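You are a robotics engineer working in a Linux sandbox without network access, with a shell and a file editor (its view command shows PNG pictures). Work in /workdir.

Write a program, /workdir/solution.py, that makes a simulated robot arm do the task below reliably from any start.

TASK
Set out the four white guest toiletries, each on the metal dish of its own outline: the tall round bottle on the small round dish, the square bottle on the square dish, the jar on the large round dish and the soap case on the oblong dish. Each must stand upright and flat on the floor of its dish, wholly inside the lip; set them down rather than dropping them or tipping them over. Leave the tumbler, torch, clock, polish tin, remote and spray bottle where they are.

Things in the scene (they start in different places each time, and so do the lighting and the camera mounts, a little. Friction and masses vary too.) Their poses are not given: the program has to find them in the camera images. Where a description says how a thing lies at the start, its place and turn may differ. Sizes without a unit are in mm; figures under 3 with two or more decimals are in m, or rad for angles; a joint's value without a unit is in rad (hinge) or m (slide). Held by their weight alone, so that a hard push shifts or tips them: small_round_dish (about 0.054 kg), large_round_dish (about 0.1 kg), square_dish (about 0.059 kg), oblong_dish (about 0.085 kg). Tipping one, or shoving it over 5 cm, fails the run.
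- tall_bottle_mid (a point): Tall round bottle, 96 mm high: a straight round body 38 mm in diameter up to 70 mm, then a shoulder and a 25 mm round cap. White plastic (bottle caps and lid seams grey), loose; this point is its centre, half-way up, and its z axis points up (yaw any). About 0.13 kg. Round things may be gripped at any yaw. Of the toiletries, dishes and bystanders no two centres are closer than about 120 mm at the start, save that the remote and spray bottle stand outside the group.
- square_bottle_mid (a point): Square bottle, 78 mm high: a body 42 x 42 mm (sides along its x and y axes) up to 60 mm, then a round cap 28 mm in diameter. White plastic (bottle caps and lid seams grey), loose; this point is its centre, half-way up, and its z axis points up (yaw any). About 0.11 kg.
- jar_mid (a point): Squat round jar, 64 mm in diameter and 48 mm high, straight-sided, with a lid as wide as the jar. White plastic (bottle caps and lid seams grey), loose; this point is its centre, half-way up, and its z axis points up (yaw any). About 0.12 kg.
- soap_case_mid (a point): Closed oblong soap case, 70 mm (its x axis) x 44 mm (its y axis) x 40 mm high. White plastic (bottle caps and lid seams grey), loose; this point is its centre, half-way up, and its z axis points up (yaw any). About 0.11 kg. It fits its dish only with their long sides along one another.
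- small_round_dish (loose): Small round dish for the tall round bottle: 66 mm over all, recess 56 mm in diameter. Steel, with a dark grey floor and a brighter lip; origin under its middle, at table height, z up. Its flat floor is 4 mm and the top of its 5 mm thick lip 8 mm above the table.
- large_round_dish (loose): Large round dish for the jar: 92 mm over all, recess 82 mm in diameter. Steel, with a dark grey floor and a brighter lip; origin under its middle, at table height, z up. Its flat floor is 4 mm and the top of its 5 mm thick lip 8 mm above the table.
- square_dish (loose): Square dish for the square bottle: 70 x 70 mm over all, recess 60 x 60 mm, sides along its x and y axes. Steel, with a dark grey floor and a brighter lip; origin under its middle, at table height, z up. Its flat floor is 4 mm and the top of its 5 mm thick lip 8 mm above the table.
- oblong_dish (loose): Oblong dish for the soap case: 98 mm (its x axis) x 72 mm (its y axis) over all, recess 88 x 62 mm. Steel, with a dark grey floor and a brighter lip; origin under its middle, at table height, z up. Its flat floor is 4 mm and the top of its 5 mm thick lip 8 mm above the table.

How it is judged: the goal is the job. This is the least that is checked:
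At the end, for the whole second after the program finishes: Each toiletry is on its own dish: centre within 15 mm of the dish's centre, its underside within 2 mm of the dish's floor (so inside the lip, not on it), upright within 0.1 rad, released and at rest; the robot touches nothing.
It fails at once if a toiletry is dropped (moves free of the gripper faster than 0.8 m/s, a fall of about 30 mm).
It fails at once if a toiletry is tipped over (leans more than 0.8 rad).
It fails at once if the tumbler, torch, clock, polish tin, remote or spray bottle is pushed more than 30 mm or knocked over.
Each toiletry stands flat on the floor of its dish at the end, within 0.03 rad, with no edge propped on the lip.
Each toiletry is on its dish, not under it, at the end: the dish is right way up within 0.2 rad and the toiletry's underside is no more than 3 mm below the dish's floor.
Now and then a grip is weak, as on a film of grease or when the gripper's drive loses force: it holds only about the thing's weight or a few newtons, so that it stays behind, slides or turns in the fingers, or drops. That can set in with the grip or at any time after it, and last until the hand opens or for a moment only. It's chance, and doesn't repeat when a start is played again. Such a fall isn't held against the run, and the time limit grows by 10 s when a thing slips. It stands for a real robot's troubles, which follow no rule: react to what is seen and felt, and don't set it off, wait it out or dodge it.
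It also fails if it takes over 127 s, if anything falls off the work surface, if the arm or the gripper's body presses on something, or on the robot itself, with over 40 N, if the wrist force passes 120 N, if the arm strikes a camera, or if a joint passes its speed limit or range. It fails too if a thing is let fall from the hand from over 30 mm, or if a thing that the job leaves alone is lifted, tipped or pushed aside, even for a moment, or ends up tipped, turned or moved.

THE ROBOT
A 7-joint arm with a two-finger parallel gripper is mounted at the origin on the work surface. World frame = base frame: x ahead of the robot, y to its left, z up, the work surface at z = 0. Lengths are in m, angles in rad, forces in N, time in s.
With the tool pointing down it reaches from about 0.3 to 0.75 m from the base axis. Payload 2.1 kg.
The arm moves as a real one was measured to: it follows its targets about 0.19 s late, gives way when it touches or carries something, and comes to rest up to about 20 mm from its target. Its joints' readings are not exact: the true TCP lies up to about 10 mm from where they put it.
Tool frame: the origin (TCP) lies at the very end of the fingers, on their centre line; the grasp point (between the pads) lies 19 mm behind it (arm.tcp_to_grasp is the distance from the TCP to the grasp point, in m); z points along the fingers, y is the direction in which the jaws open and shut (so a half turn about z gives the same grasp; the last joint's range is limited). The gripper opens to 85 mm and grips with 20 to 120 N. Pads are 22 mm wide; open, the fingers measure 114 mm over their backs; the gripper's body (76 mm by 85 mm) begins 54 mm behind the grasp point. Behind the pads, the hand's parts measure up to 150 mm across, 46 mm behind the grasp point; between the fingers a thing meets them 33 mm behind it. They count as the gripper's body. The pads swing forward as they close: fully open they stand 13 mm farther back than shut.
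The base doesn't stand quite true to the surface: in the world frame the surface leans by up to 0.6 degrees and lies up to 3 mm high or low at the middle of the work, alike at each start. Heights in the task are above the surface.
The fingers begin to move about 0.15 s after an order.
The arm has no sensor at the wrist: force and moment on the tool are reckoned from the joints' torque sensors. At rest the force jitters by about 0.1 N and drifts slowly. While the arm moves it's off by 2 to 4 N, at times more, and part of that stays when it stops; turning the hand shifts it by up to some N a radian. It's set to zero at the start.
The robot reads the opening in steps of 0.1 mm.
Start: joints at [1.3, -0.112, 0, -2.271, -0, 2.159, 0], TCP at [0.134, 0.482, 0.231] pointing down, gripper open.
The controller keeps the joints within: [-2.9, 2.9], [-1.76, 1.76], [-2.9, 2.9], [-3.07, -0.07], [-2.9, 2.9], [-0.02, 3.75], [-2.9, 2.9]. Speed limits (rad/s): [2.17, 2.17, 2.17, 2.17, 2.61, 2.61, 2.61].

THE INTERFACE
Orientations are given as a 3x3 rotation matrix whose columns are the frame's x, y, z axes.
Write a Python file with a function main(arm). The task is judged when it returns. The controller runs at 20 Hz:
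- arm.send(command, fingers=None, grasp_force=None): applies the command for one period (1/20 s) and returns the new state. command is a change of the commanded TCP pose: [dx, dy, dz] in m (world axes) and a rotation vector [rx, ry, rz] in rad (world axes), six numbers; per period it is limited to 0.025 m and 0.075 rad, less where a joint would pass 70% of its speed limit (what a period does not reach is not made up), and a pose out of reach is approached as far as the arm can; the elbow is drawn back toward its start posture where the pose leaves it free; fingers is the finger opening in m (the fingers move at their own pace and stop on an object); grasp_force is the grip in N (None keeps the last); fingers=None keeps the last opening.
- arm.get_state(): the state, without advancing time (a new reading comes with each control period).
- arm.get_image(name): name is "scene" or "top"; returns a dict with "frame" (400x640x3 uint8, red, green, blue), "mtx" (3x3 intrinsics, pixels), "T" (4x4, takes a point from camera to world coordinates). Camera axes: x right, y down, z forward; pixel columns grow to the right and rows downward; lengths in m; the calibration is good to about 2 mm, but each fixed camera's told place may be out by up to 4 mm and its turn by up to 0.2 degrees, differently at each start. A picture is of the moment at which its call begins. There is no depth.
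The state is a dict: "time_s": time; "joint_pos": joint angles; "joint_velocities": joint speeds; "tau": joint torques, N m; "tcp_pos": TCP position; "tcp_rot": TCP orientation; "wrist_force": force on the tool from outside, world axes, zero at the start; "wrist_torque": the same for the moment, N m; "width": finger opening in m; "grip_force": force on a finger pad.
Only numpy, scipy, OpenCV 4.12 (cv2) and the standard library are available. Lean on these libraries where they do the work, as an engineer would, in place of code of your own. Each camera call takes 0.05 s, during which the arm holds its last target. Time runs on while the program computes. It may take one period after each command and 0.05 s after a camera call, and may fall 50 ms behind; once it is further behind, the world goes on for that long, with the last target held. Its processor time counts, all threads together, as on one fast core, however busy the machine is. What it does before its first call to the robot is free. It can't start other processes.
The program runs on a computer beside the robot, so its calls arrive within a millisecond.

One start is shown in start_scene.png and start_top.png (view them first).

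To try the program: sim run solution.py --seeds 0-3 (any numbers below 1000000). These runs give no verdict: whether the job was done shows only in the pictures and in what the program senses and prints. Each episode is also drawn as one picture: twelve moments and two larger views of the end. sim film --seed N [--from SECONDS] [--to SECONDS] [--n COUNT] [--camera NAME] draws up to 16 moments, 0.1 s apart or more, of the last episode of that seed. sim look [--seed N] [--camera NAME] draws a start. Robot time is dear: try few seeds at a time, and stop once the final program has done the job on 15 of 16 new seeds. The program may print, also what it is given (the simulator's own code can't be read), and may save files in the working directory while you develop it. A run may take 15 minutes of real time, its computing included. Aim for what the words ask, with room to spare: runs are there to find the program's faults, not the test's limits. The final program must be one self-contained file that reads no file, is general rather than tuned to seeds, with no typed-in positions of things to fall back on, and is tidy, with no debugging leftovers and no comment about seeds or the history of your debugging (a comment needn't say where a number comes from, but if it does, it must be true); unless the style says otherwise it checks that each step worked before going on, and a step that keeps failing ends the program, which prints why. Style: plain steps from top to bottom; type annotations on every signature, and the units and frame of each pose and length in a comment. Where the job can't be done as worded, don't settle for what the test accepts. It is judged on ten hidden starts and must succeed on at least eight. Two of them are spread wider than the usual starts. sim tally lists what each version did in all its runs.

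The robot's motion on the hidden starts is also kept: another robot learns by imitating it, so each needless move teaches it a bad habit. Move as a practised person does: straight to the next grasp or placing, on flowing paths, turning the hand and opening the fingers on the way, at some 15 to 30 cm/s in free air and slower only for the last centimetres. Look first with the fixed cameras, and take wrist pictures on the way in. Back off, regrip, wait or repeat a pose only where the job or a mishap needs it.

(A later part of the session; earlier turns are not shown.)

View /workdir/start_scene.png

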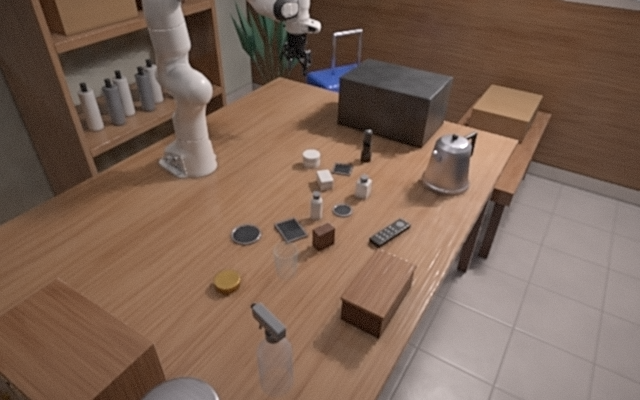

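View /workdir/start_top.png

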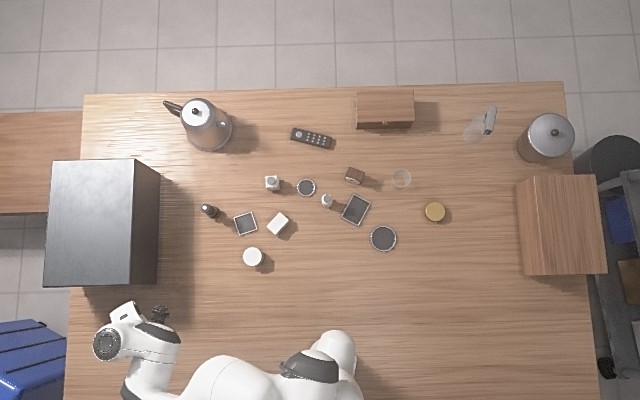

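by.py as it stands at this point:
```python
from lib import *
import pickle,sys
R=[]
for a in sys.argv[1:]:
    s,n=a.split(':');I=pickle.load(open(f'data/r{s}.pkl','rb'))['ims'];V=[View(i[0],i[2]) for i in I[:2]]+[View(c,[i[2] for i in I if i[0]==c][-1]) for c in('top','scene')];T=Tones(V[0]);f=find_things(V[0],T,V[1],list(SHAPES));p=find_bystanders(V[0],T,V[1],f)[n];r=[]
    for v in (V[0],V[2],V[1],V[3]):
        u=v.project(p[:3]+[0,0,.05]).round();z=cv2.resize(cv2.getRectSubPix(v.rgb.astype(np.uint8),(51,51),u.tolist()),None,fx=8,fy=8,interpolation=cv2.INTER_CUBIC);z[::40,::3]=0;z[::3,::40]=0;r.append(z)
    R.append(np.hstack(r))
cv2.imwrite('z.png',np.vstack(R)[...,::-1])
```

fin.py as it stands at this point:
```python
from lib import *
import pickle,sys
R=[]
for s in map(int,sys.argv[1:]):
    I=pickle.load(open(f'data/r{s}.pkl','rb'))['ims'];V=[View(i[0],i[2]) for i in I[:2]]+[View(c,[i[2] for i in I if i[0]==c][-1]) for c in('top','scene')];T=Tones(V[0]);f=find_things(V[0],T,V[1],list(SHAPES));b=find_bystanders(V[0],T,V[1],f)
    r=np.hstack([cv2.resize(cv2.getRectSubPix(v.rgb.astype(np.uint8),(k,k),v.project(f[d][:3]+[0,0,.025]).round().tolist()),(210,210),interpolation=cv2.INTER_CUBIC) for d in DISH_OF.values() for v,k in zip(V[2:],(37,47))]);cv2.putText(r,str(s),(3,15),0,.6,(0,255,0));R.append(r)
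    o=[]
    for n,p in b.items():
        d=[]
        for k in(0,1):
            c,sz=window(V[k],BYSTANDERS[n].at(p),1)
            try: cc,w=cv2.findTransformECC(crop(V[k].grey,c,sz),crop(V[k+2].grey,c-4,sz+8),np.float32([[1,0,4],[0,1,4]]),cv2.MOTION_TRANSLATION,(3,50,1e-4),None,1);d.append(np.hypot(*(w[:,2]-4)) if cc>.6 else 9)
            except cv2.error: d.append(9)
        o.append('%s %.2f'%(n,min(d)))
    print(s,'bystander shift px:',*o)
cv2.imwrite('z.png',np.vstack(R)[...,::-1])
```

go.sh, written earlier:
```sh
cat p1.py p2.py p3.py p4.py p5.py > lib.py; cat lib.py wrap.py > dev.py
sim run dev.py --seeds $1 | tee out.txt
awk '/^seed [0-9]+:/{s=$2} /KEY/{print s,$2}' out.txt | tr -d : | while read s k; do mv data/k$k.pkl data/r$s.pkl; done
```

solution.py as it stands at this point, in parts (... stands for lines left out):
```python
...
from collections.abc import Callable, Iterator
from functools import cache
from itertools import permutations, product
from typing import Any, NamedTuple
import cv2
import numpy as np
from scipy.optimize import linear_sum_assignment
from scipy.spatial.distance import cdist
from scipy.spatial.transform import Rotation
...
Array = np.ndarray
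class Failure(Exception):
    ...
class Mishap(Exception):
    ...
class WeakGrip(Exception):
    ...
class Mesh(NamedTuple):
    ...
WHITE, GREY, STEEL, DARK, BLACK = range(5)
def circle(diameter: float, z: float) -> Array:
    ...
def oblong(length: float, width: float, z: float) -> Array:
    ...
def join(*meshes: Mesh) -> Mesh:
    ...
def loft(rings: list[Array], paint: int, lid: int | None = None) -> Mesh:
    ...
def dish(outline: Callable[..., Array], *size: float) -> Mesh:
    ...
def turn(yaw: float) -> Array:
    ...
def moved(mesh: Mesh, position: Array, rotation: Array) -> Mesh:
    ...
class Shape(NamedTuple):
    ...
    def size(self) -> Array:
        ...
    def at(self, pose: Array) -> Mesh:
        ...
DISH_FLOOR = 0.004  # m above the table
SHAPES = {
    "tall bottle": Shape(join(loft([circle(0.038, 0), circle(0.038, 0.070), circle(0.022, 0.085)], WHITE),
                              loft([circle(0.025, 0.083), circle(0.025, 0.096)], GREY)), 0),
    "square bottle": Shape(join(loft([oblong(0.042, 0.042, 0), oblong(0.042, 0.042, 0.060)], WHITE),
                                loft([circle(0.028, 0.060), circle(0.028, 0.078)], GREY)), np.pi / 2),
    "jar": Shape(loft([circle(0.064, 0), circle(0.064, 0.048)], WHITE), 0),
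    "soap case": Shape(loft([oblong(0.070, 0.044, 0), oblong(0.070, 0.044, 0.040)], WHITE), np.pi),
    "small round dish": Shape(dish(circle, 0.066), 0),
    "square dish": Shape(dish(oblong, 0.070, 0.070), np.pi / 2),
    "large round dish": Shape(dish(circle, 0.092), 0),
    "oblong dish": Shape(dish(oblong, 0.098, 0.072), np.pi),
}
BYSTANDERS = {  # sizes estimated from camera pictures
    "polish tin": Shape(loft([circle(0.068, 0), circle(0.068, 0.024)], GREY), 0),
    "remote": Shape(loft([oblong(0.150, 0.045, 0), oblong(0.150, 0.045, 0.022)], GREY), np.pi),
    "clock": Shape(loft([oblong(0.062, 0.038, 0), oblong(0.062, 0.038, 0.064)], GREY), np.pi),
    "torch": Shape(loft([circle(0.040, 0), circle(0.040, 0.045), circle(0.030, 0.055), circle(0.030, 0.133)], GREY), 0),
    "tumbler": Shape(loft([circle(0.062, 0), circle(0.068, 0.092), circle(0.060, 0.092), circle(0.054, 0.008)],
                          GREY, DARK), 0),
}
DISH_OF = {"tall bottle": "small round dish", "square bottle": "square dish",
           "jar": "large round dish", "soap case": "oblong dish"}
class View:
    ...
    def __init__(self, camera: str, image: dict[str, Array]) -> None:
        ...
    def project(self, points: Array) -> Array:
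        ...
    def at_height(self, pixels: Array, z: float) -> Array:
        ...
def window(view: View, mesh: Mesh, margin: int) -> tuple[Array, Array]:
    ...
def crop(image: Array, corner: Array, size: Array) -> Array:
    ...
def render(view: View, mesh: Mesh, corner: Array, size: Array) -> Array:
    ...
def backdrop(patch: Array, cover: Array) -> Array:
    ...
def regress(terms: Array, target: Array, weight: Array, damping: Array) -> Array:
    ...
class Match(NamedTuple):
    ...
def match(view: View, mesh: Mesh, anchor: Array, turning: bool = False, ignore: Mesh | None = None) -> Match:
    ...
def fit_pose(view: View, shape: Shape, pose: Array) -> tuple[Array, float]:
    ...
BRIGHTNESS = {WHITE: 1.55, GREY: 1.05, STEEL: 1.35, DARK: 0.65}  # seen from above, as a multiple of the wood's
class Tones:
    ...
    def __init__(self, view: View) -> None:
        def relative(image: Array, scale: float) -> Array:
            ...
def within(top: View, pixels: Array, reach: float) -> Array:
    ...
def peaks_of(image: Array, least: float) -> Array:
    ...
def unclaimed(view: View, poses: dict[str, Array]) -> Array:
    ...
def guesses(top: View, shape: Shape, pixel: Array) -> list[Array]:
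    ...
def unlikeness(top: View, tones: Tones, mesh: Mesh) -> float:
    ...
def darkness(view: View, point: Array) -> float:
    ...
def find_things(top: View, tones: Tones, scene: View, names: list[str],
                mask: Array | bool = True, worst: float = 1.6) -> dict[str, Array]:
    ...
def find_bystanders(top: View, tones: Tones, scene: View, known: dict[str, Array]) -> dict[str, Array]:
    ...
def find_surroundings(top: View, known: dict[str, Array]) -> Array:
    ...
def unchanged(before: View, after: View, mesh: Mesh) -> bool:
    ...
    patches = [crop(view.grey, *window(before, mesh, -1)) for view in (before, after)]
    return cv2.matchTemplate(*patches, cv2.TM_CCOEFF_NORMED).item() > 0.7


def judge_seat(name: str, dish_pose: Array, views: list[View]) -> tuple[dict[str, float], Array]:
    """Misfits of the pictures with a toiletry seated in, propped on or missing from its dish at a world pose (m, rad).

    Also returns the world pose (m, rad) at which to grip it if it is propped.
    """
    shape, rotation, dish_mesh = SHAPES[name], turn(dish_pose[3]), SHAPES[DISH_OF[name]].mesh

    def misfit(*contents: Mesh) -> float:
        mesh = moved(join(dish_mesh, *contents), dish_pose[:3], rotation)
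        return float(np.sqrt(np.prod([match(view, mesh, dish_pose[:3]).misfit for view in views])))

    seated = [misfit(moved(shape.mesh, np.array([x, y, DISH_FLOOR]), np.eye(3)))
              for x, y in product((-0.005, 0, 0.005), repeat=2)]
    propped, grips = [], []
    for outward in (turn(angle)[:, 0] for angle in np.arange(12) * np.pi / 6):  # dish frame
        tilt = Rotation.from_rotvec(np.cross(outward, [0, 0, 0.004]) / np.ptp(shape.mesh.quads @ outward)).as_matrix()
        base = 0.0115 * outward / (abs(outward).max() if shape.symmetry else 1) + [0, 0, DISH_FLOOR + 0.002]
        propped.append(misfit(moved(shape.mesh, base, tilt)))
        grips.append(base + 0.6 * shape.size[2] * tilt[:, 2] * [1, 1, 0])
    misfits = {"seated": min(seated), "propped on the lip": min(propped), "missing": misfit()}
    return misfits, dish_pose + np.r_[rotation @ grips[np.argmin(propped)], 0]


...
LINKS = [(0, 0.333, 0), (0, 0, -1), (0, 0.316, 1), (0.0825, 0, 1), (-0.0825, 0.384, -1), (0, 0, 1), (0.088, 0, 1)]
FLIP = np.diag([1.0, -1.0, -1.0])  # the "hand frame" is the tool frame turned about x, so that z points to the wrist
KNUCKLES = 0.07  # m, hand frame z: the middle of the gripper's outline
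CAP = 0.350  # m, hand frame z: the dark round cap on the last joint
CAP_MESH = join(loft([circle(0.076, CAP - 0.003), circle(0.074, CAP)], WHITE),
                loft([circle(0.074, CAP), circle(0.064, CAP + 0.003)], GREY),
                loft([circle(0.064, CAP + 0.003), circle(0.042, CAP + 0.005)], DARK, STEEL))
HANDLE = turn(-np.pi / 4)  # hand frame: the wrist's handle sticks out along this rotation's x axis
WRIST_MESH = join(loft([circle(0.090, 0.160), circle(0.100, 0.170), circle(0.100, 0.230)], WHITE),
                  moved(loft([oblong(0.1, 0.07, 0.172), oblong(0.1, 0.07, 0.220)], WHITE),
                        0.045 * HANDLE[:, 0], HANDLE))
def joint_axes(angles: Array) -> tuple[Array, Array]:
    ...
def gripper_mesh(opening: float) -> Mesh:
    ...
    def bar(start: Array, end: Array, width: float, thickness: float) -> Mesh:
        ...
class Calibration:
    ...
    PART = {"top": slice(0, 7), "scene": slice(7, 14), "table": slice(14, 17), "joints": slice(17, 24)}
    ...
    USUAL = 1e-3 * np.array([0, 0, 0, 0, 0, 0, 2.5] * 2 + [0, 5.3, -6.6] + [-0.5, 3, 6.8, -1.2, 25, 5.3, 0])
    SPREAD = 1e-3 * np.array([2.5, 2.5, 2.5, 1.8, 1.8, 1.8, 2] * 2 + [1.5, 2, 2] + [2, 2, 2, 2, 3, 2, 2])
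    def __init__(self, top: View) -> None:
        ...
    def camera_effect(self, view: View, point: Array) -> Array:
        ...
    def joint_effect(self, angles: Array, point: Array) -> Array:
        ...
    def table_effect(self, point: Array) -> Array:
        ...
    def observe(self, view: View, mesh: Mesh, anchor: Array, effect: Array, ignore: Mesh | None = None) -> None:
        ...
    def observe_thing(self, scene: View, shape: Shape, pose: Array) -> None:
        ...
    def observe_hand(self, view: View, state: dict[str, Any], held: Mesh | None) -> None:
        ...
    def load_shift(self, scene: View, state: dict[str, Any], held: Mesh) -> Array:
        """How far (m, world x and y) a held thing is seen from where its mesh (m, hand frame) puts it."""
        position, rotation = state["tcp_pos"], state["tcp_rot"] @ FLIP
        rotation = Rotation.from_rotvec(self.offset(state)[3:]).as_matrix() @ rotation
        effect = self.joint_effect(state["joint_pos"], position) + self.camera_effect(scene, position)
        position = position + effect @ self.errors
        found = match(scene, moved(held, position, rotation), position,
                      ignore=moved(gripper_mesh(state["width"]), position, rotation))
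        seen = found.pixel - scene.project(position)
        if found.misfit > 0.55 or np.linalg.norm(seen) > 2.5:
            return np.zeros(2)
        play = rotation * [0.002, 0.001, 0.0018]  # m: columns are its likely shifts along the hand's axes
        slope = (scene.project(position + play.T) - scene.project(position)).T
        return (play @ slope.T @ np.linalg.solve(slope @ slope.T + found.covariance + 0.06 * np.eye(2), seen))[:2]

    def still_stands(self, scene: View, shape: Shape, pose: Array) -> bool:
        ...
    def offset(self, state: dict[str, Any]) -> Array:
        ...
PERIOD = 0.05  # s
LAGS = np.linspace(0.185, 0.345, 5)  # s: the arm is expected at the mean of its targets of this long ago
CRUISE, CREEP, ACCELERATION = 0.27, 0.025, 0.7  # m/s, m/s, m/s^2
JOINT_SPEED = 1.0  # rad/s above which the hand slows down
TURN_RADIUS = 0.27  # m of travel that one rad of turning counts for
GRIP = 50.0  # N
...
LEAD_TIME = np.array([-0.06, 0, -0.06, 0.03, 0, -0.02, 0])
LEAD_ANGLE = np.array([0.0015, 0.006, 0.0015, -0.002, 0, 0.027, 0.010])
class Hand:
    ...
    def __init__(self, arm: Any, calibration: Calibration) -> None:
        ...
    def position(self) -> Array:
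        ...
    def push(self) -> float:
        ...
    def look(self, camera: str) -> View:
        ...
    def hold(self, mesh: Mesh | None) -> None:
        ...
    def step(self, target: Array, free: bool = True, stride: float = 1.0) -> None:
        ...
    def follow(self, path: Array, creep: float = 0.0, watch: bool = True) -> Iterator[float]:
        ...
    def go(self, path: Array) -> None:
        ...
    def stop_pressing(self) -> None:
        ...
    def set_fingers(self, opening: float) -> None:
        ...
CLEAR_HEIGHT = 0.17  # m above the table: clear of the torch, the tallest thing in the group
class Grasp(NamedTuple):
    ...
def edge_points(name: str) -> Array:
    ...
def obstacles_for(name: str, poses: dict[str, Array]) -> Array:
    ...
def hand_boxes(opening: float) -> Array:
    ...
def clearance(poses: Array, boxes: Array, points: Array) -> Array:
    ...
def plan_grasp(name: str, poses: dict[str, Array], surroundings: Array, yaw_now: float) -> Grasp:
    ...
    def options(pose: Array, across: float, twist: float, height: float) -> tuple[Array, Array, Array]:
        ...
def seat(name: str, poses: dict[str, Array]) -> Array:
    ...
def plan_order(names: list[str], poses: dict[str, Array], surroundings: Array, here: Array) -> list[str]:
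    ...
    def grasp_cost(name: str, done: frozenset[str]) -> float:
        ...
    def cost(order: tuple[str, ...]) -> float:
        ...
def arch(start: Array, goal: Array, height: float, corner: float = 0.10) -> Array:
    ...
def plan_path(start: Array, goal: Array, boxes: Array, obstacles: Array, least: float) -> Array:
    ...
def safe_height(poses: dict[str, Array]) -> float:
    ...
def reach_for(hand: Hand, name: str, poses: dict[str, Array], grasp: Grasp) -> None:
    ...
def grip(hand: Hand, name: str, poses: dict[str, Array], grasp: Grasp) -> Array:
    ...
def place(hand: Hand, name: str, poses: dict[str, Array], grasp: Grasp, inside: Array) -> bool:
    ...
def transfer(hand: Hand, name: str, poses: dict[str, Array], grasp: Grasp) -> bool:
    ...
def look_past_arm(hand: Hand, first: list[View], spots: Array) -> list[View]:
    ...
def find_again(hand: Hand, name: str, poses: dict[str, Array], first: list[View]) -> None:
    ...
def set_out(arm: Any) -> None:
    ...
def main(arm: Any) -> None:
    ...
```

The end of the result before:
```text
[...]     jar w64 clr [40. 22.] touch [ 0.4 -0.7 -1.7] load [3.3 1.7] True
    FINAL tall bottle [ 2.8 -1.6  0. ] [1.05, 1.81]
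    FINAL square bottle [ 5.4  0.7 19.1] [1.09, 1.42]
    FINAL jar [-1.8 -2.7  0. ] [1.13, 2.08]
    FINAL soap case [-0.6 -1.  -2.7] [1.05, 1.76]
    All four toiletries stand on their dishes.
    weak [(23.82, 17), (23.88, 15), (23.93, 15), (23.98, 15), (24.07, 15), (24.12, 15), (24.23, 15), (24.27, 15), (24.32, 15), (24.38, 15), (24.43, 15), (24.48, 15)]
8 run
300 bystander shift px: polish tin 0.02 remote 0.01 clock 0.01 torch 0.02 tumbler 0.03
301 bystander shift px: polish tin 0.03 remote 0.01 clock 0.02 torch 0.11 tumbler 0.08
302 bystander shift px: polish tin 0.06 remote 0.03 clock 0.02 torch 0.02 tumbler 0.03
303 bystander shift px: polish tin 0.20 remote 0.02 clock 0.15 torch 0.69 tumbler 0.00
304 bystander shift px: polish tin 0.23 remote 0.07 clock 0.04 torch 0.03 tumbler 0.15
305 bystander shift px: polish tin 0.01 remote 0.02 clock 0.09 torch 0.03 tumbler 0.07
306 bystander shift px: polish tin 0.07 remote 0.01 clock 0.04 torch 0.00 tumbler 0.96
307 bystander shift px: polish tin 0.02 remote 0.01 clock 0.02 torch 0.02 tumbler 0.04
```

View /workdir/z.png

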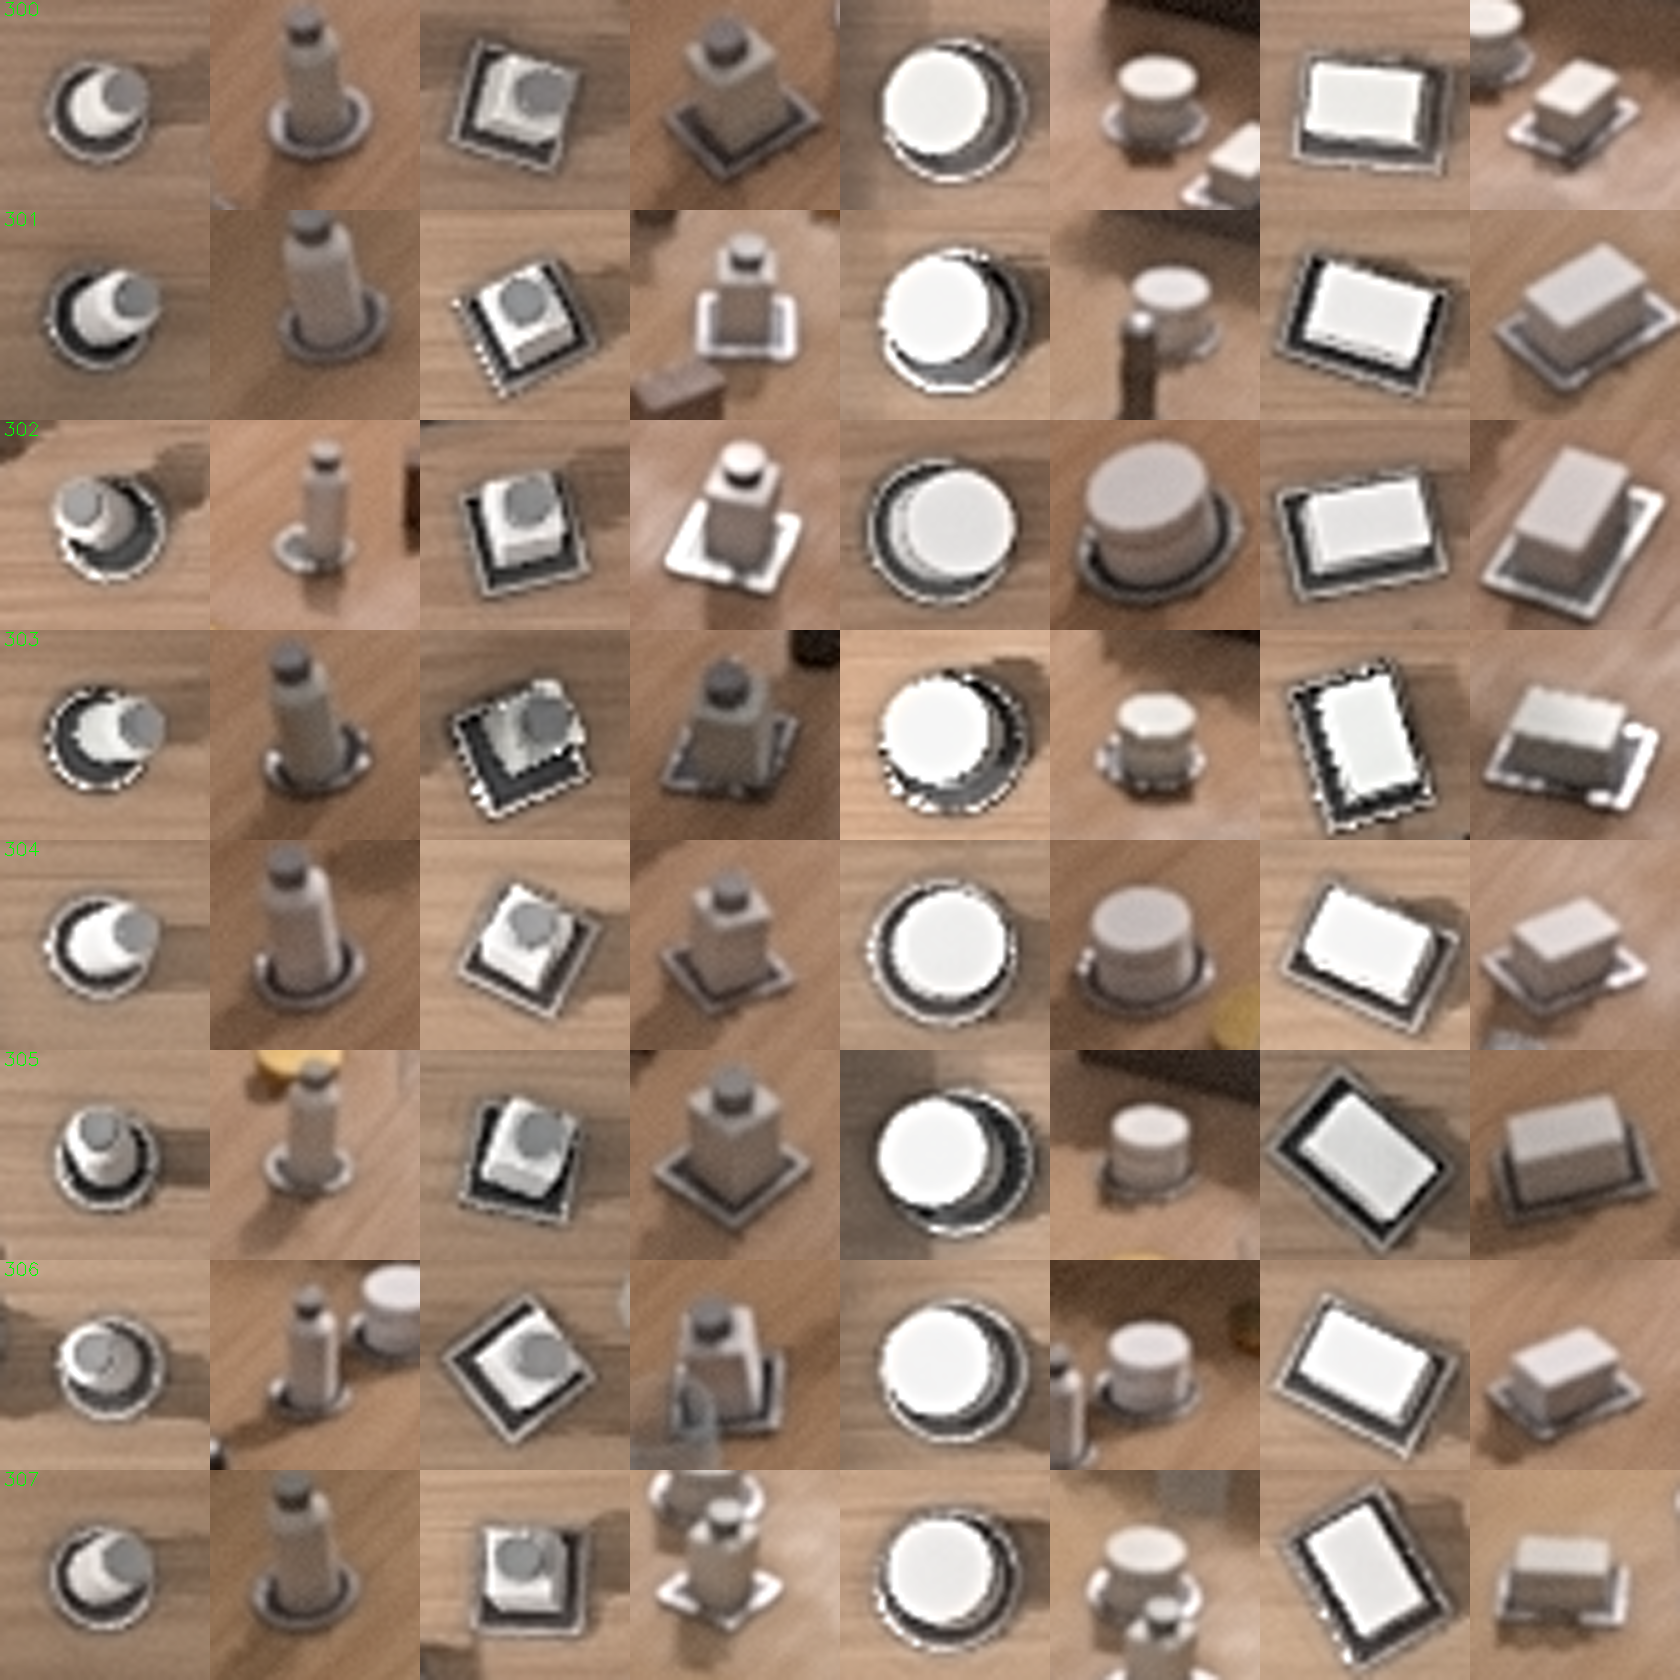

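```bash
cd /workdir; python3 by.py 303:torch 306:tumbler; mv z.png z2.png; cat > t17.py <<'E'
import lib,pickle
from lib import *
T=[];om=lib.match
def mm(v,mesh,a,*x,**k):
    global last;m=om(v,mesh,a,*x,**k);last=(v,mesh,a,m);return m
lib.match=mm
for s in [302,300,301,303,304,305,306,307,200,201,202,203,204,205,100,101,102,104]:
    I=pickle.load(open(f'data/r{s}.pkl','rb'))['ims'];V=[(View(n,im),st,h and Mesh(*h)) for n,st,im,h in I];f=find_things(V[0][0],Tones(V[0][0]),V[1][0],list(SHAPES));c=Calibration(V[0][0])
    for n,p in f.items(): c.observe_thing(V[1][0],SHAPES[n],p)
    for v,st,h in V[2:]:
        c.observe_hand(v,st,h)
        if h and v.camera=='scene' and np.ptp(h.quads[...,2])>.09:
            l=c.load_shift(v,st,h);v,mesh,a,m=last;d=m.pixel-v.project(a);u=v.project(a).round();z=cv2.resize(cv2.getRectSubPix(v.rgb.astype(np.uint8),(37,55),u.tolist()),None,fx=8,fy=8,interpolation=cv2.INTER_CUBIC)
            for e,col in((0,(255,0,0)),(d,(0,255,0))): cv2.polylines(z,[cv2.convexHull(np.int32((v.project(mesh.quads).reshape(-1,2)+e-u+[18.5,27.5])*8))],1,col)
            T.append(z);print(s,(l*1e3).round(1),d.round(1),m.misfit.round(2),np.sqrt(np.diag(m.covariance)).round(2));break
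cv2.imwrite('z.png',np.vstack([np.hstack(T[i:i+6]) for i in(0,6,12)])[...,::-1])
E
python3 t17.py
```

View /workdir/z.png

View /workdir/z2.png

```text
302 [-2.5 -4.1] [-1.7  0.9] 0.3 [0.19 0.37]
300 [-1.7  0.2] [-0.7 -1.3] 0.16 [0.15 0.23]
301 [1. 2.] [ 1.  -0.5] 0.34 [0.28 0.39]
303 [1.7 1.2] [ 1.  -0.7] 0.19 [0.15 0.16]
304 [0.9 0.9] [0.6 0.3] 0.33 [0.15 0.32]
305 [ 0.1 -0.7] [-0.2  1.2] 0.14 [0.11 0.18]
306 [-1.4 -1.2] [-1.1 -1.1] 0.39 [0.37 0.45]
307 [-0.5  0.2] [-0.2 -1. ] 0.22 [0.19 0.21]
200 [0.4 0.6] [ 0.3 -0.1] 0.3 [0.23 0.22]
201 [-0.2  0.9] [ 0.1 -0.7] 0.15 [0.16 0.17]
202 [0.9 1.4] [ 0.6 -1.1] 0.31 [0.21 0.29]
203 [-0.1  0.5] [ 0.  -0.8] 0.26 [0.19 0.23]
204 [0.9 1.3] [ 0.5 -0.7] 0.15 [0.11 0.17]
205 [-0.7 -0.2] [-0.2 -0.5] 0.25 [0.17 0.29]
100 [-0.3 -0.7] [-0.2  0.2] 0.09 [0.09 0.12]
101 [2.3 2. ] [ 1.2 -0.7] 0.27 [0.15 0.21]
102 [1.9 2.7] [ 1.2 -1.2] 0.3 [0.22 0.37]
104 [0.6 1.3] [ 0.5 -0.3] 0.18 [0.15 0.32]
```

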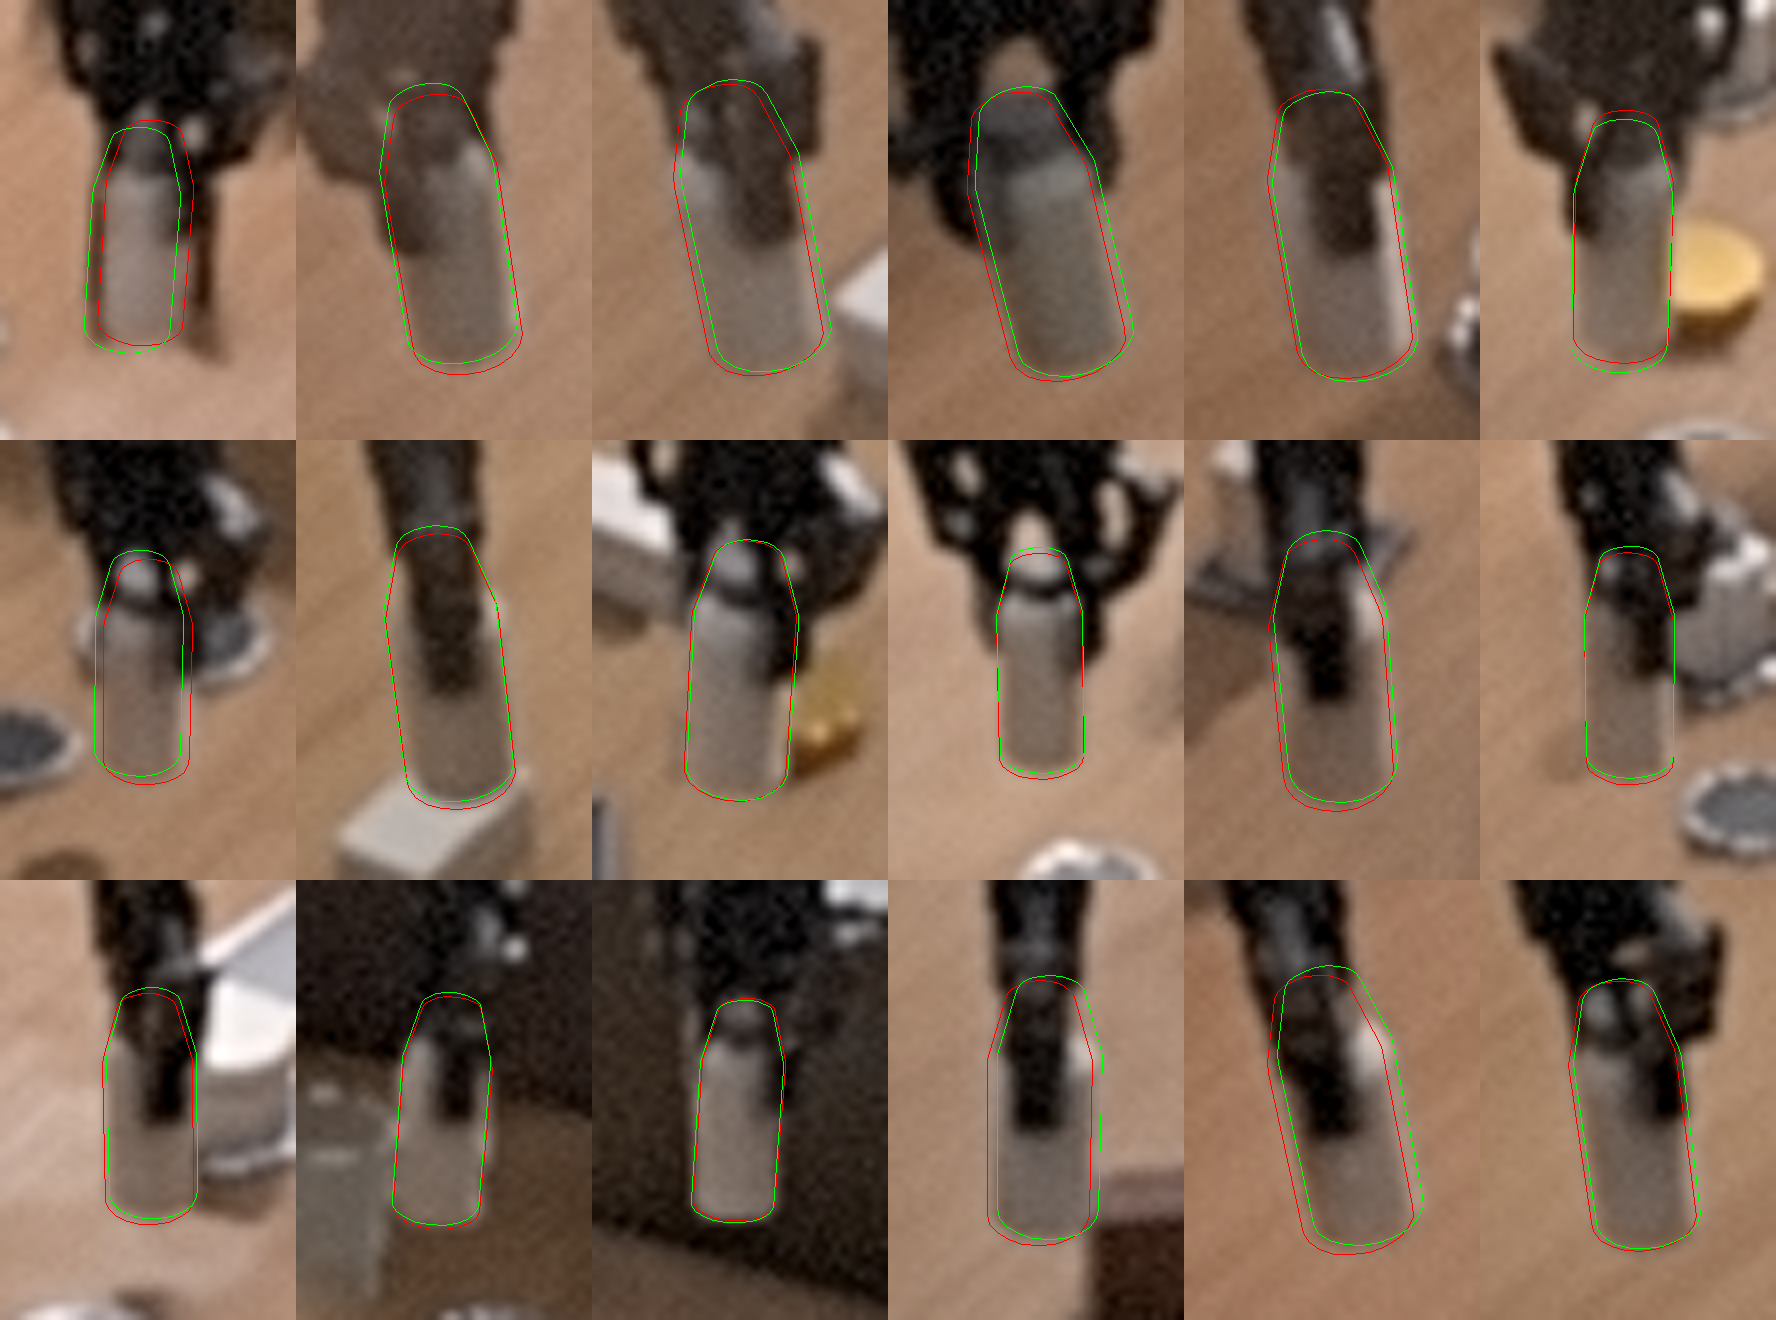

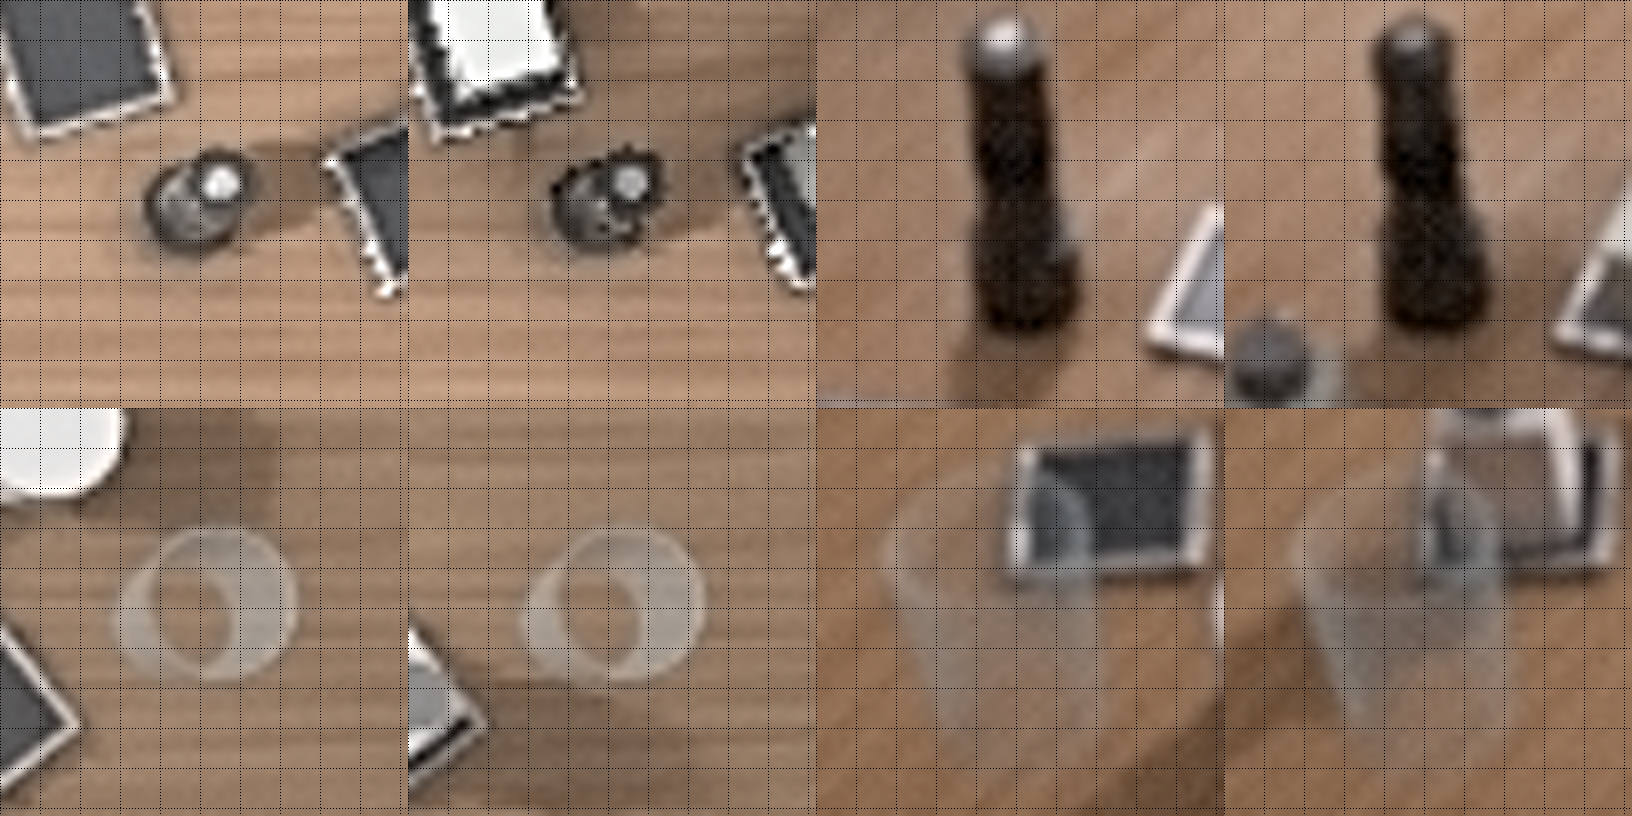

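```bash
cd /workdir; python3 - <<'E'
def rep(s,a,b):
    assert a in s,a
    return s.replace(a,b)
s=open('p3.py').read()
s=rep(s,"        return (play @ slope.T @ np.linalg.solve(slope @ slope.T + found.covariance + 0.06 * np.eye(2), seen))[:2]\n","""        noise = found.covariance + (0.04 + 1.5 * found.misfit ** 2) * np.eye(2)
        shift = (play @ slope.T @ np.linalg.solve(slope @ slope.T + noise, seen))[:2]
        return shift / max(1, np.linalg.norm(shift) / 0.0025)  # capped, as clutter behind it can mislead the match
""");open('p3.py','w').write(s)
s=open('p2.py').read()
s=rep(s,"    return misfits, dish_pose + np.r_[rotation @ grips[np.argmin(propped)], 0]\n","""    pose, doubt = fit_pose(views[0], shape, dish_pose + [0, 0, DISH_FLOOR, 0])
    if shape.size[2] > shape.size[0] or doubt > 0.25:  # only a squat thing shows clearly against its dish
        pose = dish_pose + np.r_[rotation @ grips[np.argmin(propped)], 0]
    elif np.linalg.norm((pose - dish_pose)[:2]) < 0.004 and abs(pose[3] - dish_pose[3]) < 0.06:
        misfits["propped on the lip"] = np.inf
    return misfits, pose
""")
s=rep(s,"    Also returns the world pose (m, rad) at which","    The overhead picture comes first. Also returns the world pose (m, rad) at which");open('p2.py','w').write(s)
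E
bash go.sh 400-407 | grep -v -e drawn -e printed -e KEY; python3 fin.py $(seq 400 407); md5sum solution.py
```

View /workdir/z.png

```text
seed 400: ran (34.91 s, 1.31 s of it while the program computed)
  peaks (forces smoothed over 0.04 s; joint_speed as a share of its limit): {'wrist_N': 9.23, 'joint_speed': 0.43}
    square bottle w42 clr [30. 45.] touch [ 0.2 -0.2  1.4] load [0. 0.] True
    tall bottle w38 clr [77.  30.9] touch [-0.6  1.2 -0. ] load [1.6 1.1] True
    jar w64 clr [20.9 46.9] touch [-0.9 -0.6 -0.8] load [2.1 1.4] True
    soap case w44 clr [66.2 18. ] touch [ 0.6 -1.2  3.8] load [1.6 1.9] False
    FINAL tall bottle [ 2.8 -2.   0. ] [1.22, 2.19]
    FINAL square bottle [0.6 2.3 8.9] [1.05, 1.74]
    FINAL jar [-3.6 -1.   0. ] [inf, 2.21]
    FINAL soap case [ -1.6   1.6 -10.8] [inf, 2.13]
    All four toiletries stand on their dishes.
    weak [(25.6, 13), (25.65, 11), (25.7, 10)]
seed 401: ran (35.43 s, 1.27 s of it while the program computed)
  peaks (forces smoothed over 0.04 s; joint_speed as a share of its limit): {'wrist_N': 9.22, 'joint_speed': 0.39}
    jar w64 clr [ 85. 100.] touch [-1.6  0.4  1.2] load [0.9 1.8] True
    square bottle w42 clr [16.6 57.7] touch [ 0.3  0.4 -2.5] load [-0.  1.] True
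    soap case w70 clr [24.5 58.1] touch [-0.3 -0.  -1.2] load [0.4 0.5] True
    tall bottle w38 clr [44.5 34.5] touch [0.5 0.7 0.7] load [1.1 0.2] True
    FINAL tall bottle [ 2.6 -2.8  0. ] [1.27, 2.28]
    FINAL square bottle [ 2.9  2.4 28. ] [0.99, 1.52]
    FINAL jar [0.9 0.7 0. ] [inf, 3.43]
    FINAL soap case [  2.6   0.2 -16.8] [inf, 1.68]
    All four toiletries stand on their dishes.
    weak []
seed 402: ran (35.35 s, 1.35 s of it while the program computed)
  peaks (forces smoothed over 0.04 s; joint_speed as a share of its limit): {'wrist_N': 8.1, 'joint_speed': 0.38}
    soap case w44 clr [68.3 54. ] touch [-0.6 -0.3 -1.9] load [0. 0.] True
    tall bottle w38 clr [28.8 23.3] touch [1.4 1.1 0. ] load [-0.3 -0.2] True
    jar w64 clr [18.6 41.6] touch [-0.2  2.2 -1.3] load [0.7 1.8] True
    square bottle w42 clr [53.  55.5] touch [-0.9 -0.2 -0.8] load [-1.8 -1.4] True
    FINAL tall bottle [-0.9 -5.4  0. ] [0.98, 1.9]
    FINAL square bottle [4.1 1.3 4.7] [0.98, 1.54]
    FINAL jar [-1.3  2.3  0. ] [inf, 2.6]
    FINAL soap case [  0.    1.2 -25. ] [inf, 3.04]
    All four toiletries stand on their dishes.
    weak []
seed 403: ran (32.47 s, 1.27 s of it while the program computed)
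  peaks (forces smoothed over 0.04 s; joint_speed as a share of its limit): {'wrist_N': 9.02, 'joint_speed': 0.42}
    tall bottle w38 clr [20.7 56.5] touch [-1.1 -0.1 -0.1] load [0. 0.] True
    square bottle w42 clr [38.9 22.1] touch [ 0.2  0.5 -0.4] load [1.4 0.8] True
    jar w64 clr [19.1 48. ] touch [ 0.   0.1 -1.5] load [-1.1  0.9] True
    soap case w44 clr [32.  16.4] touch [ 1.  -1.  -0.6] load [2.1 1.1] True
    FINAL tall bottle [-9.2  2.4  0. ] [0.93, 1.23]
    FINAL square bottle [-0.2 -1.6 -1. ] [1.24, 2.27]
    FINAL jar [ 3.  -1.2  0. ] [inf, 2.34]
    FINAL soap case [ 0.5 -1.5  2.7] [inf, 1.95]
    All four toiletries stand on their dishes.
    weak []
seed 404: ran (34.06 s, 1.36 s of it while the program computed)
  peaks (forces smoothed over 0.04 s; joint_speed as a share of its limit): {'wrist_N': 7.74, 'joint_speed': 0.43}
    The grip on the soap case gave way; gripping again.
    soap case w44 clr [100.   42.5] touch [-2.3 -1.2 -2. ] load [-0.2  0.9] True
    tall bottle w38 clr [62.  21.6] touch [ 0.9  0.4 -0.6] load [0.4 0.4] True
    jar w64 clr [20.9 62.3] touch [ 0.2  1.  -0.5] load [-2.1  1.4] True
    square bottle w42 clr [28.1 18.3] touch [ 0.6 -1.  -0.3] load [2.1 1.3] True
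    FINAL tall bottle [5.6 3.6 0. ] [0.9, 1.3]
    FINAL square bottle [ 2.3 -2.4 -4.4] [1.19, 1.75]
    FINAL jar [ 3.3 -2.3  0. ] [1.22, 5.03]
    FINAL soap case [-0.2 -2.8  4.7] [inf, 1.95]
    All four toiletries stand on their dishes.
    weak [(4.41, 12), (4.46, 5), (4.51, 4), (4.56, 4), (4.61, 4), (4.66, 4), (4.71, 4), (4.76, 4), (4.81, 4), (4.86, 4), (4.91, 4), (4.96, 4)]
seed 405: ran (30.06 s, 1.31 s of it while the program computed)
  peaks (forces smoothed over 0.04 s; joint_speed as a share of its limit): {'wrist_N': 9.09, 'joint_speed': 0.49}
    square bottle w42 clr [24.5 38.2] touch [-2.2 -0.6 -0.5] load [0.9 1.1] True
    jar w64 clr [32.3 31.4] touch [-0.4 -0.2 -0.4] load [0.6 0.8] True
    tall bottle w38 clr [44.6 56.4] touch [ 2.1  1.  -0.4] load [1.4 1.7] True
    soap case w44 clr [54.5 64. ] touch [ 2.1 -1.4 -0.1] load [-2.4 -0.8] True
    FINAL tall bottle [-2.5  9.4  0. ] [1.31, 3.39]
    FINAL square bottle [ 1.9  0.7 19.4] [1.08, 2.38]
    FINAL jar [3.5 2.8 0. ] [1.24, 3.56]
    FINAL soap case [ 3.2  1.4 -7.4] [inf, 2.41]
    All four toiletries stand on their dishes.
    weak []
seed 406: ran (32.98 s, 1.38 s of it while the program computed)
  peaks (forces smoothed over 0.04 s; joint_speed as a share of its limit): {'wrist_N': 9.3, 'joint_speed': 0.42}
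    square bottle w42 clr [40.2 41.3] touch [0.1 0.2 1.1] load [-1.6 -0.1] True
    soap case w44 clr [39.9 34.2] touch [ 0.3 -0.7 -0.4] load [0.9 0.8] True
    tall bottle w38 clr [18.8 93.8] touch [ 2.7  0.3 -1.2] load [1.9 1.6] True
    jar w64 clr [32.1 64. ] touch [0.6 0.2 2.3] load [2.1 1.3] True
    FINAL tall bottle [ 3.8 -2.1  0. ] [1.12, 1.94]
    FINAL square bottle [-2.3  0.1 -3.1] [0.98, 1.81]
    FINAL jar [-0.6  1.3  0. ] [inf, 1.34]
    FINAL soap case [ 2.2  2.6 -1.8] [inf, 1.41]
    All four toiletries stand on their dishes.
    weak [(25.73, 13), (25.78, 8)]
seed 407: ran (31.2 s, 1.45 s of it while the program computed)
  peaks (forces smoothed over 0.04 s; joint_speed as a share of its limit): {'wrist_N': 8.14, 'joint_speed': 0.47}
    soap case w44 clr [83.4 24. ] touch [-0.6  0.9  0.8] load [1.7 1.8] True
    tall bottle w38 clr [41.6 55.2] touch [-0.4 -0.1 -0.9] load [0.9 1.5] True
    square bottle w42 clr [ 50.8 100. ] touch [1.  0.1 4.1] load [-0.7 -0.3] False
    jar w64 clr [55.4 72.7] touch [ 1.5 -1.8 -0.6] load [1.2 1.1] True
    FINAL tall bottle [-0.6 -1.9  0. ] [1.11, 1.87]
    FINAL square bottle [ -2.6   3.1 146. ] [0.98, 1.35]
    FINAL jar [ 0.5 -5.   0. ] [1.12, 2.54]
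    FINAL soap case [ 0.2  1.1 10.7] [inf, 2.07]
    All four toiletries stand on their dishes.
    weak [(18.92, 12)]
8 run
400 bystander shift px: polish tin 0.03 remote 0.01 clock 0.13 torch 0.03 tumbler 2.46
401 bystander shift px: polish tin 0.07 remote 0.03 clock 0.02 torch 0.06 tumbler 0.11
402 bystander shift px: polish tin 0.02 remote 0.01 clock 0.10 torch 0.01 tumbler 0.03
403 bystander shift px: polish tin 0.15 remote 0.02 clock 0.02 torch 0.04 tumbler 0.11
404 bystander shift px: polish tin 0.05 remote 0.02 clock 0.04 torch 0.20 tumbler 0.12
405 bystander shift px: polish tin 0.02 remote 0.01 clock 0.11 torch 0.03 tumbler 0.06
406 bystander shift px: polish tin 0.06 remote 0.03 clock 0.07 torch 0.20 tumbler 0.02
407 bystander shift px: polish tin 0.03 remote 0.02 clock 0.03 torch 0.03 tumbler 0.12
52bfa248aea3bbbd21c0221b7aa344d3  solution.py
```

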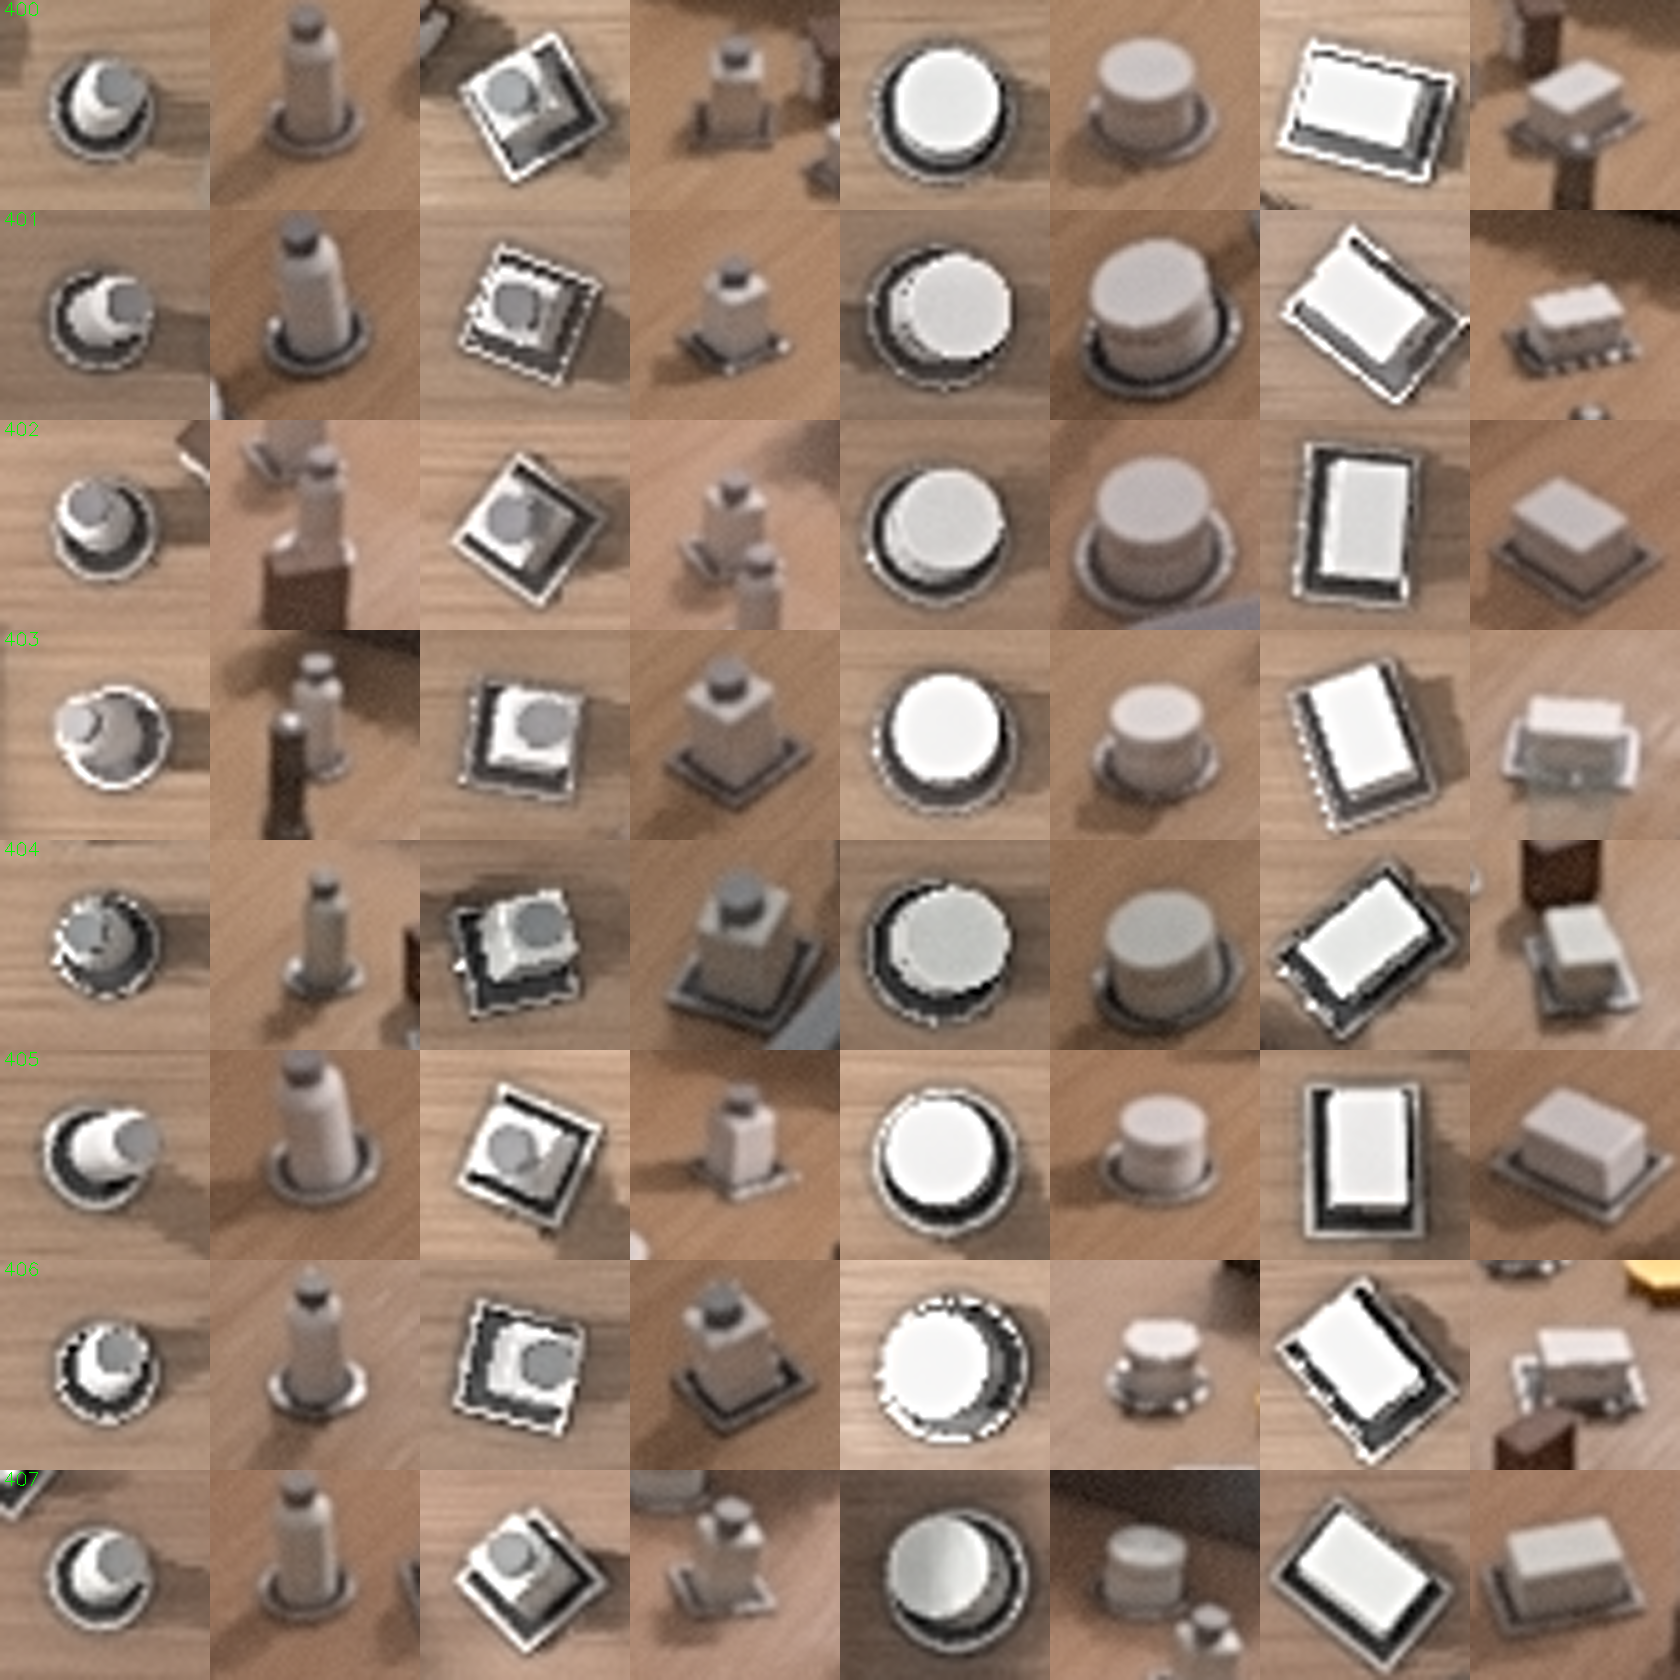

